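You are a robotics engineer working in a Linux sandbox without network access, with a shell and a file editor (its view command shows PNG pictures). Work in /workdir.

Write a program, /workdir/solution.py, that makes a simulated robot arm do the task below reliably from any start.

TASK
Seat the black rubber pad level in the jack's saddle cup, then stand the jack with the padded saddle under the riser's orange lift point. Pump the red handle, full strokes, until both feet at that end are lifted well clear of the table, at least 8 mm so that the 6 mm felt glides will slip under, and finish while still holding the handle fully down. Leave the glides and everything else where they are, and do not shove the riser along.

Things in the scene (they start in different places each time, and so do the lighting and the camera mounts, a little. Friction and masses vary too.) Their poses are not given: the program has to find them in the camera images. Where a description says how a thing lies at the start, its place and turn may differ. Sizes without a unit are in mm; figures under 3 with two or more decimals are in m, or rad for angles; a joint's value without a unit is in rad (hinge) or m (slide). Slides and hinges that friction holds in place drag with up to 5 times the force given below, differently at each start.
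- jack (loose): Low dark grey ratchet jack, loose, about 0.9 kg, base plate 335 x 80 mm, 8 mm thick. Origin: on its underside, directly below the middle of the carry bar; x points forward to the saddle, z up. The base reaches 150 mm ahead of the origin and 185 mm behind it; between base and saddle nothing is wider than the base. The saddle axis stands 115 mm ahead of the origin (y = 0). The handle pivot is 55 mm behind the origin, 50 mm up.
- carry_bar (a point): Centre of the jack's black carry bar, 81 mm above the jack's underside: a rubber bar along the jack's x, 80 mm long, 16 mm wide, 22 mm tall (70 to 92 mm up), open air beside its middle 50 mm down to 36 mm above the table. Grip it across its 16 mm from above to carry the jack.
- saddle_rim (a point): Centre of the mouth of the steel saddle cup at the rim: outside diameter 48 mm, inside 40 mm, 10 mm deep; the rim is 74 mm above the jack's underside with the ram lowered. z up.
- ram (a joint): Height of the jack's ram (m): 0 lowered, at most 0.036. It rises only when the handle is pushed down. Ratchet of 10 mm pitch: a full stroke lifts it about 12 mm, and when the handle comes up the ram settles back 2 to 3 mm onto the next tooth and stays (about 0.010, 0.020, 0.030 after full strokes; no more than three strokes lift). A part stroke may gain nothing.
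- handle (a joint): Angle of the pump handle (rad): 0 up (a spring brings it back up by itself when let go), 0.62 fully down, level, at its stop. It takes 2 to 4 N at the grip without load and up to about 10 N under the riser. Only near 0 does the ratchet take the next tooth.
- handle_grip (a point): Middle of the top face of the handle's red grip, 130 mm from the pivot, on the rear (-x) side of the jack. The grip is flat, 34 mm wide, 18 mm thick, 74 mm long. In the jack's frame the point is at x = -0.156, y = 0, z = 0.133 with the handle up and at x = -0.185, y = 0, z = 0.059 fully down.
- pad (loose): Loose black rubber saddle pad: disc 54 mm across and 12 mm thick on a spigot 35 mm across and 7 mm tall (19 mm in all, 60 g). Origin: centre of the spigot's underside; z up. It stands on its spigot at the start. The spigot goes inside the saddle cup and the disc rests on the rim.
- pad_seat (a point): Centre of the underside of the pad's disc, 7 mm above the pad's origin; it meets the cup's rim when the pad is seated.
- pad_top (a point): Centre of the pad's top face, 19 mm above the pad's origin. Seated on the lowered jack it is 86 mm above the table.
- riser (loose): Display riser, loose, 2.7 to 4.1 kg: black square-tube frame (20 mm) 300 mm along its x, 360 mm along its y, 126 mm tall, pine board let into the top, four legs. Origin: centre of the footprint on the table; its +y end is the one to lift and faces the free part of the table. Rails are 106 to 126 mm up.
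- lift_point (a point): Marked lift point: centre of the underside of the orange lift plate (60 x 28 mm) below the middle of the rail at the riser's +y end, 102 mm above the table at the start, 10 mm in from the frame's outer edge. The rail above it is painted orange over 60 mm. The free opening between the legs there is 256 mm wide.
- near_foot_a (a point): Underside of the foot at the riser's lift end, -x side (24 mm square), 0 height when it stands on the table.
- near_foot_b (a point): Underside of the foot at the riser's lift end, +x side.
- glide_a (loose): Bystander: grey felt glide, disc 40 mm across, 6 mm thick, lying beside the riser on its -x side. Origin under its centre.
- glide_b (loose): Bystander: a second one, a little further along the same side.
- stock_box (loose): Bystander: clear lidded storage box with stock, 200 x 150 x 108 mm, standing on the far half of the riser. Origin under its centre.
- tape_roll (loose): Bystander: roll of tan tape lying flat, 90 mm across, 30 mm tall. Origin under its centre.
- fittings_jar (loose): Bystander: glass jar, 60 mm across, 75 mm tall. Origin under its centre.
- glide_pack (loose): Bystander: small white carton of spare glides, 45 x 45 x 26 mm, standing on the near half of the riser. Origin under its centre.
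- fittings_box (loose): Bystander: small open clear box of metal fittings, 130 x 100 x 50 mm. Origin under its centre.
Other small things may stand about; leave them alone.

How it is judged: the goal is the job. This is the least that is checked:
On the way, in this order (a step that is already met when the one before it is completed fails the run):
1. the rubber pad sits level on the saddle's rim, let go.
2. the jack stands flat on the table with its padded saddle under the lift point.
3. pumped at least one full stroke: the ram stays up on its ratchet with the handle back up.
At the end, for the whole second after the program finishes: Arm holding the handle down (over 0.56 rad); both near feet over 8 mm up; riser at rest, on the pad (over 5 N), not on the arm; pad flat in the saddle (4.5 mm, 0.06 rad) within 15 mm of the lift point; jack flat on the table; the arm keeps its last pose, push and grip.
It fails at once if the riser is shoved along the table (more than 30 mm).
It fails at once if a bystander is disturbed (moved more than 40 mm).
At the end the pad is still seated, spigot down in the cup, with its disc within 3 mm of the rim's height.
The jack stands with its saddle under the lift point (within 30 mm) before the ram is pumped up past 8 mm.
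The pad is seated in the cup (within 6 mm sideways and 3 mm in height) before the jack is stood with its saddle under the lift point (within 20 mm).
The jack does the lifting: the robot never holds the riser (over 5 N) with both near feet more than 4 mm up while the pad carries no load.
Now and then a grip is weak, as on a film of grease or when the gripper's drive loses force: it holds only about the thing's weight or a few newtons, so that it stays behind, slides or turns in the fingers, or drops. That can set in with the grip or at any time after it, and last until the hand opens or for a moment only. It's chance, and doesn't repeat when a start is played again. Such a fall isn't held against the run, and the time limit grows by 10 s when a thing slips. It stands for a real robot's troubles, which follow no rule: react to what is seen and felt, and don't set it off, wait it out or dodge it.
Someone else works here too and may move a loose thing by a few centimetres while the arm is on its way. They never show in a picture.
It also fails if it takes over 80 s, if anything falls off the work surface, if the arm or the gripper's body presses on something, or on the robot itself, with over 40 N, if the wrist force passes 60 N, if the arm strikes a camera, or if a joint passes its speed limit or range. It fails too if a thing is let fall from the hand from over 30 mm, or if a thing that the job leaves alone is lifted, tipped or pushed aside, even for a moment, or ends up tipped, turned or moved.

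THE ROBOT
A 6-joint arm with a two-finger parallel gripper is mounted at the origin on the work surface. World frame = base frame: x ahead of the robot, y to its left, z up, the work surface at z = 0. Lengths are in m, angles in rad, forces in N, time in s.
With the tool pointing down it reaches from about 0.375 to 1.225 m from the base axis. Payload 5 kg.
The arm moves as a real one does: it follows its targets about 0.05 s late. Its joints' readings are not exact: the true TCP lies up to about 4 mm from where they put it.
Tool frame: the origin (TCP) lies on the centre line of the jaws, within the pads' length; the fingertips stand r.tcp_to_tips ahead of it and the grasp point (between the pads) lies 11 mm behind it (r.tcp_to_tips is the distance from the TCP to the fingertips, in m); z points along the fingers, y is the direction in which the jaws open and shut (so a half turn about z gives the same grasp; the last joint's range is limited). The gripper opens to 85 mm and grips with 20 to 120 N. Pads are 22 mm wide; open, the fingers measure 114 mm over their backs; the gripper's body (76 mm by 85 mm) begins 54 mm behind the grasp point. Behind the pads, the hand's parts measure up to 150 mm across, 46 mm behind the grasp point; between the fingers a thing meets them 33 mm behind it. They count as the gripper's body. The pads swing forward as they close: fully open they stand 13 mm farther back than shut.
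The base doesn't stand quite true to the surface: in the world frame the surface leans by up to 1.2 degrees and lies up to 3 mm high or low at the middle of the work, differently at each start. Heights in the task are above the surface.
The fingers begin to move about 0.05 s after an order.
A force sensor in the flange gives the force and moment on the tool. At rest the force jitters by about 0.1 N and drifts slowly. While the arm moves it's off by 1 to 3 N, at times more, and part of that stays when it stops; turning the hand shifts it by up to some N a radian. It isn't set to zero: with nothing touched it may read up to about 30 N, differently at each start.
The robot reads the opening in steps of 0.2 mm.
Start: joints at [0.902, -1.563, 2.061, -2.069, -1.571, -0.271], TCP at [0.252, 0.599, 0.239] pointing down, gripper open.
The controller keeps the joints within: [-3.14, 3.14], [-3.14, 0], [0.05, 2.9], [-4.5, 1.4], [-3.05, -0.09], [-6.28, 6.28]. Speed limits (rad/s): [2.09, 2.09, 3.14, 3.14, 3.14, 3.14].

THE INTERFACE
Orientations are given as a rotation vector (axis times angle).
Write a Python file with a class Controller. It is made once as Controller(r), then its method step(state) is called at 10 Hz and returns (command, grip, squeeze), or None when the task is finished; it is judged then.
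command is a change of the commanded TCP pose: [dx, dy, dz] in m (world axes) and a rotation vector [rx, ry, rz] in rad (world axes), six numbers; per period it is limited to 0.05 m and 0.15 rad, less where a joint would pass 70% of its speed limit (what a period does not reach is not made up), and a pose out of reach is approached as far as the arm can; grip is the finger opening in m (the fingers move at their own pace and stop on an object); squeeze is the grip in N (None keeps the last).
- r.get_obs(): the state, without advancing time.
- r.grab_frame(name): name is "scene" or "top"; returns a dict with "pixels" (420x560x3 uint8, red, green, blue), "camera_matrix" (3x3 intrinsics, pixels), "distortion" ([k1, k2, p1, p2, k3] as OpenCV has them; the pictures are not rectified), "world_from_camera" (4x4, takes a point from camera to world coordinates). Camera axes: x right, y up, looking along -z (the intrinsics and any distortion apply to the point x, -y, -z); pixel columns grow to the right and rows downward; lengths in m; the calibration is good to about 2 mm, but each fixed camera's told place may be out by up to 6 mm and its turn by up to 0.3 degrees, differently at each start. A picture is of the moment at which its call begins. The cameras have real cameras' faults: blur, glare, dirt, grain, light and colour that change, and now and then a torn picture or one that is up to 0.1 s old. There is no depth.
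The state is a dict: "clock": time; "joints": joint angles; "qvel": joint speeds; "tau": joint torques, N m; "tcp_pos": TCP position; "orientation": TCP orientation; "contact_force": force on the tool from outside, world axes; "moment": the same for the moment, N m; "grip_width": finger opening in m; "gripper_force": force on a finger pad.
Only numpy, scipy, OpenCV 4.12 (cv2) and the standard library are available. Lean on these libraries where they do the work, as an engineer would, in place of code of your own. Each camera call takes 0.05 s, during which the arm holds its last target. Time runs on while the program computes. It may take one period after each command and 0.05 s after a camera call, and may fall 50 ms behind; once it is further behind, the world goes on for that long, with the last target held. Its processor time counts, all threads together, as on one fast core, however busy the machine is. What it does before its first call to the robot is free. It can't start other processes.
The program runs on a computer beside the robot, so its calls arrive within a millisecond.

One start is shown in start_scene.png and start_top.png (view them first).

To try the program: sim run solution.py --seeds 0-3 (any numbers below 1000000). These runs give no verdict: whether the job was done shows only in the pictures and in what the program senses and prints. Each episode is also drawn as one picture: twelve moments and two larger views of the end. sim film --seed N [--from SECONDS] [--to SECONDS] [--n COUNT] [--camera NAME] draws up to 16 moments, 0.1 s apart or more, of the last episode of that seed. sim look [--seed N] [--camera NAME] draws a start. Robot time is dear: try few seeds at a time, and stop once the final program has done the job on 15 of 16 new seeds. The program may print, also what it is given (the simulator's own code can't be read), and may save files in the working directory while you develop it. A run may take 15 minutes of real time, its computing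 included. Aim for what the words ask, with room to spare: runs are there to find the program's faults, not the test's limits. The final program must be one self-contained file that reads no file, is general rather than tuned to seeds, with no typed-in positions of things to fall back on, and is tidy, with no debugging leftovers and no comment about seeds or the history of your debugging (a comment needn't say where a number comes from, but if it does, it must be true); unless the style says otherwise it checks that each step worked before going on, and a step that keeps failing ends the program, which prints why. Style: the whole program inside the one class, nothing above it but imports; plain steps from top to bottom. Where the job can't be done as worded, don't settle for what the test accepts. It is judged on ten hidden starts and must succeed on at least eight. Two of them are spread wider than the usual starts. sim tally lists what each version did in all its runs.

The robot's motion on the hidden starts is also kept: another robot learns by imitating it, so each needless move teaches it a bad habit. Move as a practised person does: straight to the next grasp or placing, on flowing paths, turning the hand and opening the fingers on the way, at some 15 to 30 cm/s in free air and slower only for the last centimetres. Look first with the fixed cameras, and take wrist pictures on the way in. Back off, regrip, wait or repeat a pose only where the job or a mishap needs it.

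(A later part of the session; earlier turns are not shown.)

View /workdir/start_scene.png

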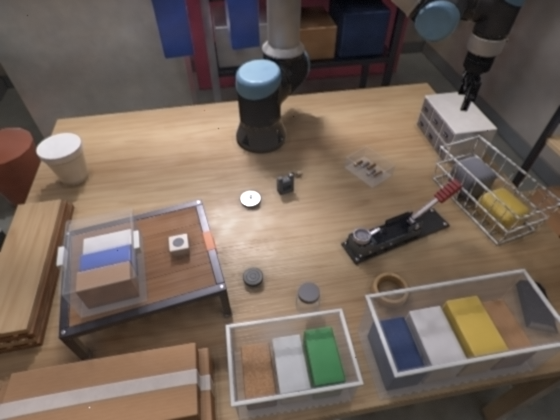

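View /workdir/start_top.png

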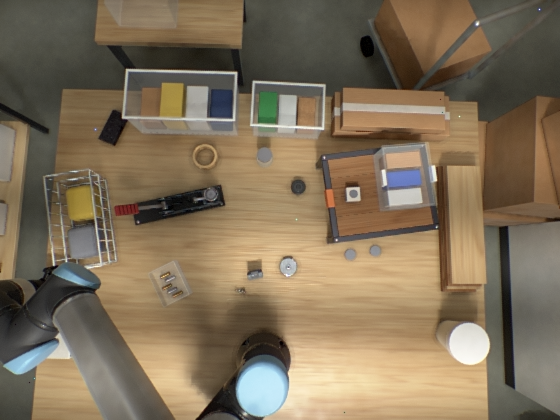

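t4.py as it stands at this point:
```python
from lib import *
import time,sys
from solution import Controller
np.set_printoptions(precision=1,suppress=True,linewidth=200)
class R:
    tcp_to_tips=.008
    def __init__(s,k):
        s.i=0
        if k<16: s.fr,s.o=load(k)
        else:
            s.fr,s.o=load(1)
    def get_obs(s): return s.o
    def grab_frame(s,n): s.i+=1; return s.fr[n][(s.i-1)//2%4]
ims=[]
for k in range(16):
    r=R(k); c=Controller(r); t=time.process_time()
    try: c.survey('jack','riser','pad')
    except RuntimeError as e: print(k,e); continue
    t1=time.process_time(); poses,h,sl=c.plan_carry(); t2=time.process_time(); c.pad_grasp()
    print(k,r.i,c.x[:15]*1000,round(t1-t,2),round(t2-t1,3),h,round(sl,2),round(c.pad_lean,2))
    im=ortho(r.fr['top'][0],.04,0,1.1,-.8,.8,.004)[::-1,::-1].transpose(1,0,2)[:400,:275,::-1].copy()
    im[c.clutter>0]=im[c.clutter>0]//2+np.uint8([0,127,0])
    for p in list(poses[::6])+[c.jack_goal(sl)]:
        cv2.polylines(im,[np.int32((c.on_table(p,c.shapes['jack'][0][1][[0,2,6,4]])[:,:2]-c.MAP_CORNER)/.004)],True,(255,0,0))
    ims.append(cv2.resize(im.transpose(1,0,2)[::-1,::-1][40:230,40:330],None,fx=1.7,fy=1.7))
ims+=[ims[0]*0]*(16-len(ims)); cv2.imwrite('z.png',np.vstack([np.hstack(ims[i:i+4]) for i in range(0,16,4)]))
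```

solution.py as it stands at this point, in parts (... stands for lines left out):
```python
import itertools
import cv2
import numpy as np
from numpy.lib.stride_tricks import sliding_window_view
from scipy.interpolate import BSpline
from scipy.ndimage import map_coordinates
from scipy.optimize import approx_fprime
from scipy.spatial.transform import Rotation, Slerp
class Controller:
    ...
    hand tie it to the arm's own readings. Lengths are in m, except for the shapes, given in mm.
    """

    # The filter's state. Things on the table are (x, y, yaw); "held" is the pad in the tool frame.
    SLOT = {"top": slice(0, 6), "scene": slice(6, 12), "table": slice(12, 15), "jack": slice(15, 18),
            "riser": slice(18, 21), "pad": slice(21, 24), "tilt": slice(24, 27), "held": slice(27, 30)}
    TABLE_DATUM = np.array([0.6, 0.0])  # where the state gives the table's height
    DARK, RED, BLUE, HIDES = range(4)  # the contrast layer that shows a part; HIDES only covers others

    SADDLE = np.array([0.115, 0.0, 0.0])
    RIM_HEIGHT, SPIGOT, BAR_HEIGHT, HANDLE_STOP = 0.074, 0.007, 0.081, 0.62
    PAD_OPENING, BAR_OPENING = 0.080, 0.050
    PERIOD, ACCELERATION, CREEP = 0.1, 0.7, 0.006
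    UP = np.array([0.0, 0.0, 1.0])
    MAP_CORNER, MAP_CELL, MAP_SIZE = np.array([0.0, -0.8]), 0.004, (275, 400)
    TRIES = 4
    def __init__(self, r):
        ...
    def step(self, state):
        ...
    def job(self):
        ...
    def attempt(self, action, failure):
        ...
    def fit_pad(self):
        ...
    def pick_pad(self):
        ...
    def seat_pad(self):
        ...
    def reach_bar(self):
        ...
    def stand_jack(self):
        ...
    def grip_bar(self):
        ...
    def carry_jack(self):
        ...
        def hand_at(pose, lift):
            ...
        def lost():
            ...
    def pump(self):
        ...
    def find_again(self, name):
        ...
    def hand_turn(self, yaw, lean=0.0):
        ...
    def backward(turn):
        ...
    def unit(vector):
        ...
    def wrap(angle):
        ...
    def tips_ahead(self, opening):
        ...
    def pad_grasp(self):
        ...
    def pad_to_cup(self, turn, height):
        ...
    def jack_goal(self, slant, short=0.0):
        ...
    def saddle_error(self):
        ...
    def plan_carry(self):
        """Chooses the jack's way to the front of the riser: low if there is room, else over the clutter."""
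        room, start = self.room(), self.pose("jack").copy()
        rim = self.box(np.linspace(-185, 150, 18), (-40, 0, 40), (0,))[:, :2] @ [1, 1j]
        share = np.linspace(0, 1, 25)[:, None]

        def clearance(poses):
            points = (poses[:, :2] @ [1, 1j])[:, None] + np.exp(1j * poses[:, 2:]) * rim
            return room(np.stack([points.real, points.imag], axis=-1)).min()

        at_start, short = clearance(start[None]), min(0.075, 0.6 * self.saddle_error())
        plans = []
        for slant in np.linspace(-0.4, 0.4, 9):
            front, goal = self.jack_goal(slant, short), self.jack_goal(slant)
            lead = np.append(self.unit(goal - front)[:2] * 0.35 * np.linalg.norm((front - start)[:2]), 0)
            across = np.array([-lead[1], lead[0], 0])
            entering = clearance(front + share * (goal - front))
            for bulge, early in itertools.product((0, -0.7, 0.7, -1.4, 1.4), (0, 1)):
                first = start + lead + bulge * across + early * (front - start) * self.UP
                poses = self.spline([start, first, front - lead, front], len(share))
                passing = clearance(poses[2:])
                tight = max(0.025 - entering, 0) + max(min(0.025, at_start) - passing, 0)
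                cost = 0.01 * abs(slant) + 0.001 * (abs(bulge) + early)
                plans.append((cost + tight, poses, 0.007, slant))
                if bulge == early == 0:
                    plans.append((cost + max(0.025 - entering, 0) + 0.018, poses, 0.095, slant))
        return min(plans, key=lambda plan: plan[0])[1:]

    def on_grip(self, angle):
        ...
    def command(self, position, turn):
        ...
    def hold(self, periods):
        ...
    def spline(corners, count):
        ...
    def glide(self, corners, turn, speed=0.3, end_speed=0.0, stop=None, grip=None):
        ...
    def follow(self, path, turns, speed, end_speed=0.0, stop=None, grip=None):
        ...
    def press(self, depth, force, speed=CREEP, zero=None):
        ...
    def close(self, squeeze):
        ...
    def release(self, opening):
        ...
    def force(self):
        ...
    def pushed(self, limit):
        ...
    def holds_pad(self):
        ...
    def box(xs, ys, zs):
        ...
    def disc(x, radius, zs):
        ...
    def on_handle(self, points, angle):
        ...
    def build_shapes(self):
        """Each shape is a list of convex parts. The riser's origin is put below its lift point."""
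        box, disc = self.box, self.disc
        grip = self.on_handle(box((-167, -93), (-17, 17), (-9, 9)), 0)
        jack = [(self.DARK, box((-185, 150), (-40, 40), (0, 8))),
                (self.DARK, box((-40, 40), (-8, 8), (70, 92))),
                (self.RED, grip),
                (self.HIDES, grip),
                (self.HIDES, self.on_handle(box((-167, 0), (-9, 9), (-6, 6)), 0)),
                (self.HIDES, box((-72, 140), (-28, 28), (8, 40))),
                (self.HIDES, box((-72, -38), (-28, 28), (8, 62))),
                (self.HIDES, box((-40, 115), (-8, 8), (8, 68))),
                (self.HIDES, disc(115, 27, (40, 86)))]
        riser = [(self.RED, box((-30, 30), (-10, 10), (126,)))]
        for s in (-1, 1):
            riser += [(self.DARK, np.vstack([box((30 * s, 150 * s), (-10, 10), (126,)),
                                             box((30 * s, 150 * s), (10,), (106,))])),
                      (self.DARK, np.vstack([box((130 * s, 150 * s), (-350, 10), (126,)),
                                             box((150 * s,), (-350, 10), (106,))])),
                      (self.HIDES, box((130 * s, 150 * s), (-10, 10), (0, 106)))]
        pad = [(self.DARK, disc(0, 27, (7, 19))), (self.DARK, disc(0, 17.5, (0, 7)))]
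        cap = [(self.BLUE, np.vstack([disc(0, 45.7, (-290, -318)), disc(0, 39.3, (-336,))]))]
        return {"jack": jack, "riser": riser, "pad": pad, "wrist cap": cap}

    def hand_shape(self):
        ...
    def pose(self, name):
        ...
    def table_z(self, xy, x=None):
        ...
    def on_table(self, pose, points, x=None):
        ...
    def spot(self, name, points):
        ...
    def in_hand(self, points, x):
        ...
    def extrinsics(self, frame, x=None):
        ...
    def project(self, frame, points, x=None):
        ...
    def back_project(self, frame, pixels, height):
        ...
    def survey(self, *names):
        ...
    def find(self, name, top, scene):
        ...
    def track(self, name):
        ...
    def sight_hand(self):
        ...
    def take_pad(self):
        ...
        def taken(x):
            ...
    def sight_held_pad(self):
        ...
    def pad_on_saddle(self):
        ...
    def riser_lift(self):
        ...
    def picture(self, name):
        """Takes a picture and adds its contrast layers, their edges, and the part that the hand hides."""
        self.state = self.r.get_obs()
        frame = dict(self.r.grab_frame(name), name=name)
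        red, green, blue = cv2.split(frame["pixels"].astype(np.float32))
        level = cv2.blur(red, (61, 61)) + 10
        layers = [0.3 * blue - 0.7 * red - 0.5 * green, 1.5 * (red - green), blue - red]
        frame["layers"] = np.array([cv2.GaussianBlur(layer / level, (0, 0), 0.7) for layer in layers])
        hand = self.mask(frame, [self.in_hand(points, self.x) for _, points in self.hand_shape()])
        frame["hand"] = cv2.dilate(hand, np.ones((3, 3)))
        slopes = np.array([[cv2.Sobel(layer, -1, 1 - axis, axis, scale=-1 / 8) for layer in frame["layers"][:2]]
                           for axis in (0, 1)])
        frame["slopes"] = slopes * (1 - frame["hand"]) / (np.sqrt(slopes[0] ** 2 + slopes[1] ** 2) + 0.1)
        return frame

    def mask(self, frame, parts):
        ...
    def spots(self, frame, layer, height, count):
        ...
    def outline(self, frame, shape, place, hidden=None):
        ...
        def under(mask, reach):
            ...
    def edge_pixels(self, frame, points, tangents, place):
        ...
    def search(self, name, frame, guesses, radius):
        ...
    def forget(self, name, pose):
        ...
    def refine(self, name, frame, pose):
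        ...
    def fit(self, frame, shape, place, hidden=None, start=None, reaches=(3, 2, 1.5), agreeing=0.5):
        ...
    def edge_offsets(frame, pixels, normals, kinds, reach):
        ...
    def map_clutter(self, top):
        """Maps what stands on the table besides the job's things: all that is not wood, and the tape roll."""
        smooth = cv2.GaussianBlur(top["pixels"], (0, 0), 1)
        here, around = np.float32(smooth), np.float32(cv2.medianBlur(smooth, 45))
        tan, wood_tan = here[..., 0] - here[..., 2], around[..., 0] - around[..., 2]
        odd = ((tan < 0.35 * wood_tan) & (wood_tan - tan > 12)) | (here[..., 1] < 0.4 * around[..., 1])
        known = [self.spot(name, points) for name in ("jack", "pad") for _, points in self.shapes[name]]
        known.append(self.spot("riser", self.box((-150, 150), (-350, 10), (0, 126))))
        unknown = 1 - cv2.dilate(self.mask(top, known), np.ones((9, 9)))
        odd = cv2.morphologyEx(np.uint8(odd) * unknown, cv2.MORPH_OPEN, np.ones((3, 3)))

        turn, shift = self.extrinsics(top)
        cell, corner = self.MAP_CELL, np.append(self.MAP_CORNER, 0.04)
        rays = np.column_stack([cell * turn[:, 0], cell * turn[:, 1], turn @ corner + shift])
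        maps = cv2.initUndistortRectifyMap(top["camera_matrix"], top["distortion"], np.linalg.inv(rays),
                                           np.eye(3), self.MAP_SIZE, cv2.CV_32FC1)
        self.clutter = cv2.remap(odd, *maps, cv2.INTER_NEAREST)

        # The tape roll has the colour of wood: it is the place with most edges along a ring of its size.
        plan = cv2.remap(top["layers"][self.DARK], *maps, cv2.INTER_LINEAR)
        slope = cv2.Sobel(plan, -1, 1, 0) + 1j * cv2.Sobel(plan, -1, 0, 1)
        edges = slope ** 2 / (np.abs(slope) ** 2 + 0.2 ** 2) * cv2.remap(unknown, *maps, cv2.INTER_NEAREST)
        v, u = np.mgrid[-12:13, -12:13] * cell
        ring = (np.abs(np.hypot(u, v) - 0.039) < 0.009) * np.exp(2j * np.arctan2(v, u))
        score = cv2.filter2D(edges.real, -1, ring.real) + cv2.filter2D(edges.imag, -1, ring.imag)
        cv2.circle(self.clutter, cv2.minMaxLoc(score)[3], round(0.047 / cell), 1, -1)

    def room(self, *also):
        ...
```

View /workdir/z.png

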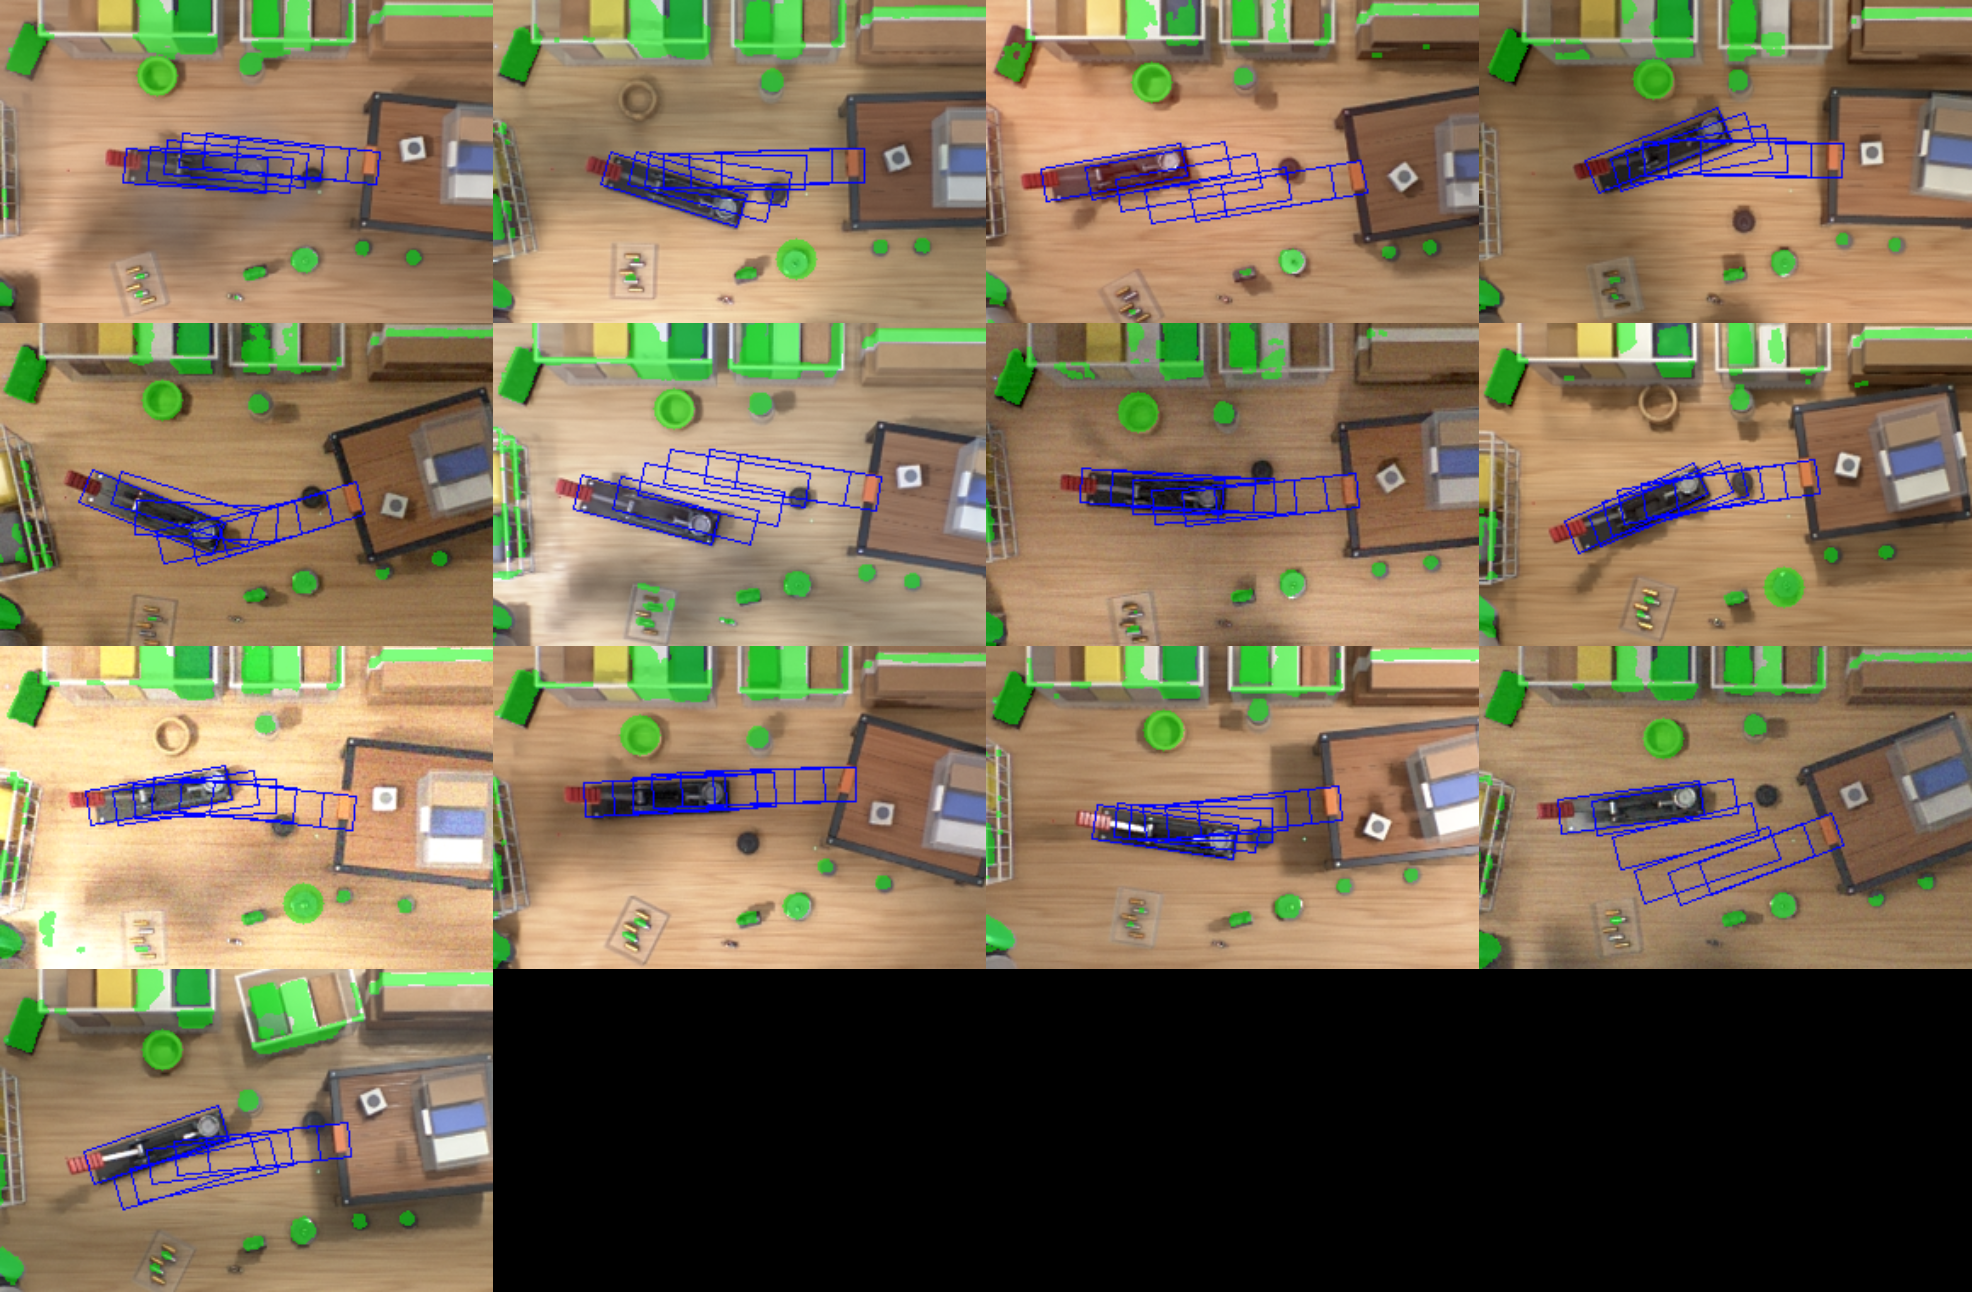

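```bash
cd /workdir; python3 - <<'E'
s=open('solution.py').read()
s=s.replace("DARK, RED, BLUE, HIDES = range(4)","DARK, RED, GREY, BLUE, HIDES = range(5)")
s=s.replace("""            riser += [(self.DARK, np""","""            riser += [(self.GREY, np""").replace("""                      (self.DARK, np.vstack([box((130""","""                      (self.GREY, np.vstack([box((130""")
s=s.replace("1.5 * (red - green), blue - red]","1.5 * (red - green),\n                  1.2 * blue - 1.5 * red - 0.2 * green, blue - red]")
s=s.replace('frame["layers"][:2]]','frame["layers"][:3]]')
a=s.index("        smooth = cv2.Gauss"); b=s.index("    def room(")
s=s[:a]+'''        smooth = cv2.GaussianBlur(top["pixels"], (0, 0), 1.2)
        here, around = np.float32(smooth) + 10, np.float32(cv2.medianBlur(smooth, 61)) + 10
        tan, wood_tan = (1 - image[..., 2] / image[..., 0] for image in (here, around))
        odd = ((tan < 0.72 * wood_tan) & (wood_tan - tan > 0.05)) | (here[..., 1] < 0.42 * around[..., 1])
        known = [self.spot(name, points) for name in ("jack", "pad") for _, points in self.shapes[name]]
        known.append(self.spot("riser", self.box((-150, 150), (-350, 10), (0, 126))))
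        unknown = 1 - cv2.dilate(self.mask(top, known), np.ones((9, 9)))
        odd = cv2.morphologyEx(np.uint8(odd) * unknown, cv2.MORPH_OPEN, np.ones((3, 3)))
        self.clutter = np.max([self.plan_view(top, odd, height) for height in (0.01, 0.04, 0.075)], axis=0)

        # The tape roll has the colour of wood: it is the place with most edges along a ring of its size.
        plan = self.plan_view(top, top["layers"][self.DARK], 0.025)
        slope = cv2.Sobel(plan, -1, 1, 0) + 1j * cv2.Sobel(plan, -1, 0, 1)
        bare = self.plan_view(top, unknown - cv2.dilate(odd, np.ones((5, 5))) * unknown, 0.025)
        edges = slope ** 2 / (np.abs(slope) ** 2 + 0.2 ** 2) * bare
        v, u = np.mgrid[-12:13, -12:13] * self.MAP_CELL
        ring = (np.abs(np.hypot(u, v) - 0.039) < 0.009) * np.exp(2j * np.arctan2(v, u))
        score = cv2.filter2D(edges.real, -1, ring.real) + cv2.filter2D(edges.imag, -1, ring.imag)
        cv2.circle(self.clutter, cv2.minMaxLoc(score)[3], round(0.047 / self.MAP_CELL), 1, -1)

    def plan_view(self, frame, image, height):
        """Rectifies an image onto the map, at a height above the table."""
        turn, shift = self.extrinsics(frame)
        corner = np.append(self.MAP_CORNER, height)
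        rays = np.column_stack([self.MAP_CELL * turn[:, :2], turn @ corner + shift])
        maps = cv2.initUndistortRectifyMap(frame["camera_matrix"], frame["distortion"], np.linalg.inv(rays),
                                           np.eye(3), self.MAP_SIZE, cv2.CV_32FC1)
        return cv2.remap(image, *maps, cv2.INTER_LINEAR)

'''+s[b:]
s=s.replace("cost = 0.01 * abs(slant) + 0.001 * (abs(bulge) + early)","cost = 0.02 * slant ** 2 + 0.06 * swing + 0.001 * (abs(bulge) + early)")
s=s.replace("            for bulge, early in","            swing = abs(np.imag((tail(goal) - tail(start)) * np.exp(-1j * goal[2])))\n            for bulge, early in")
s=s.replace("        at_start, short =","        def tail(pose):\n            return pose[:2] @ [1, 1j] - 0.185 * np.exp(1j * pose[2])\n\n        at_start, short =")
open('solution.py','w').write(s)
E
OMP_NUM_THREADS=1 python3 t4.py
```

View /workdir/z.png

```text
0 2 [-3.5 -1.6 -0.7  1.   1.6 -0.4  3.7  1.7 -1.7 -2.  -1.7 -0.3  1.5 -3.5 12.6] 0.49 0.014 0.007 0.1 0.0
1 2 [  0.3  -3.1   2.   -1.4  -1.4  -2.   -0.4   3.3   3.8   0.8   1.4   1.   -3.8 -13.7   7.1] 0.51 0.015 0.007 0.0 0.0
2 2 [-2.2  0.7 -0.8  1.2 -0.   0.2  2.2 -0.9  3.1 -1.2  2.4 -0.1 -1.6 21.2  5.2] 0.5 0.014 0.007 -0.1 0.0
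3 2 [  0.2  -0.9   2.    1.4   0.5   1.5  -0.3   0.8  -1.   -1.8  -1.8  -1.7  -0.6 -16.8   1.8] 0.47 0.014 0.007 0.1 0.0
4 2 [-4.   0.6 -2.1  0.9  1.7 -0.7  4.4 -0.7  3.9 -1.5  0.5  0.7 -1.2  8.1 17.1] 0.49 0.013 0.007 -0.3 0.05
5 2 [-1.  -1.1  3.5  0.2 -0.   2.5  1.   0.9  1.3 -1.   0.1 -2.9 -3.2 -2.  15. ] 0.5 0.014 0.007 0.2 0.0
6 2 [  1.1  -0.9  -0.9   2.   -0.2  -0.6  -1.2   1.    1.6  -2.2  -0.    0.4  -0.4 -12.1   3.7] 0.49 0.013 0.007 -0.1 0.0
7 2 [-1.8  0.4  1.   1.1  0.9 -2.6  1.8 -0.4 -0.1 -1.7 -0.4  2.7 -0.6  5.7 13.6] 0.48 0.013 0.007 0.1 0.0
8 2 [-1.1  0.2 -1.   1.1 -0.8  0.6  1.3 -0.3  5.8 -0.4  2.3 -0.7 -3.2 -3.4 -5. ] 0.48 0.014 0.007 -0.2 0.0
9 2 [-4.  -0.1  1.8  1.1  1.3  0.1  4.5  0.   2.1 -0.8 -0.8 -0.3 -2.6 -8.3 -4.9] 0.48 0.013 0.007 0.1 0.0
10 4 [ 0.4 -2.4  1.4  0.4  0.7 -2.4 -0.4  2.5  2.4 -0.4  0.2  1.7 -2.5  9.1 -3. ] 0.9 0.013 0.007 0.4 0.0
11 2 [ -0.9   2.2   2.6   0.   -0.9  -0.    1.   -2.3   1.3  -0.1   0.6   0.8  -2.5 -11.9  10.8] 0.48 0.014 0.007 0.3 0.0
12 2 [ -2.1   0.1   0.3  -1.2  -1.2   0.4   2.2  -0.1   2.8   1.9   2.9  -0.6  -2.1  14.2 -10.4] 0.5 0.013 0.007 0.0 0.0
13 2 [-2.6 -1.4 -0.9  0.2  1.5 -2.   2.7  1.5  3.1 -0.5 -0.5  1.4 -1.5 -6.6  4.8] 0.47 0.013 0.007 -0.4 0.0
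14 2 [ 0.  -2.1 -1.1  1.5  0.8 -1.5 -0.2  2.1  2.1 -1.6  0.3  0.8 -0.7  8.  -3.2] 0.47 0.013 0.007 0.0 0.3
15 2 [-0.8 -1.7  1.2 -0.3 -0.2 -2.9  0.7  1.6  2.6 -0.8  1.1  2.3 -2.5  4.4 20.3] 0.49 0.014 0.007 0.2 0.0
```

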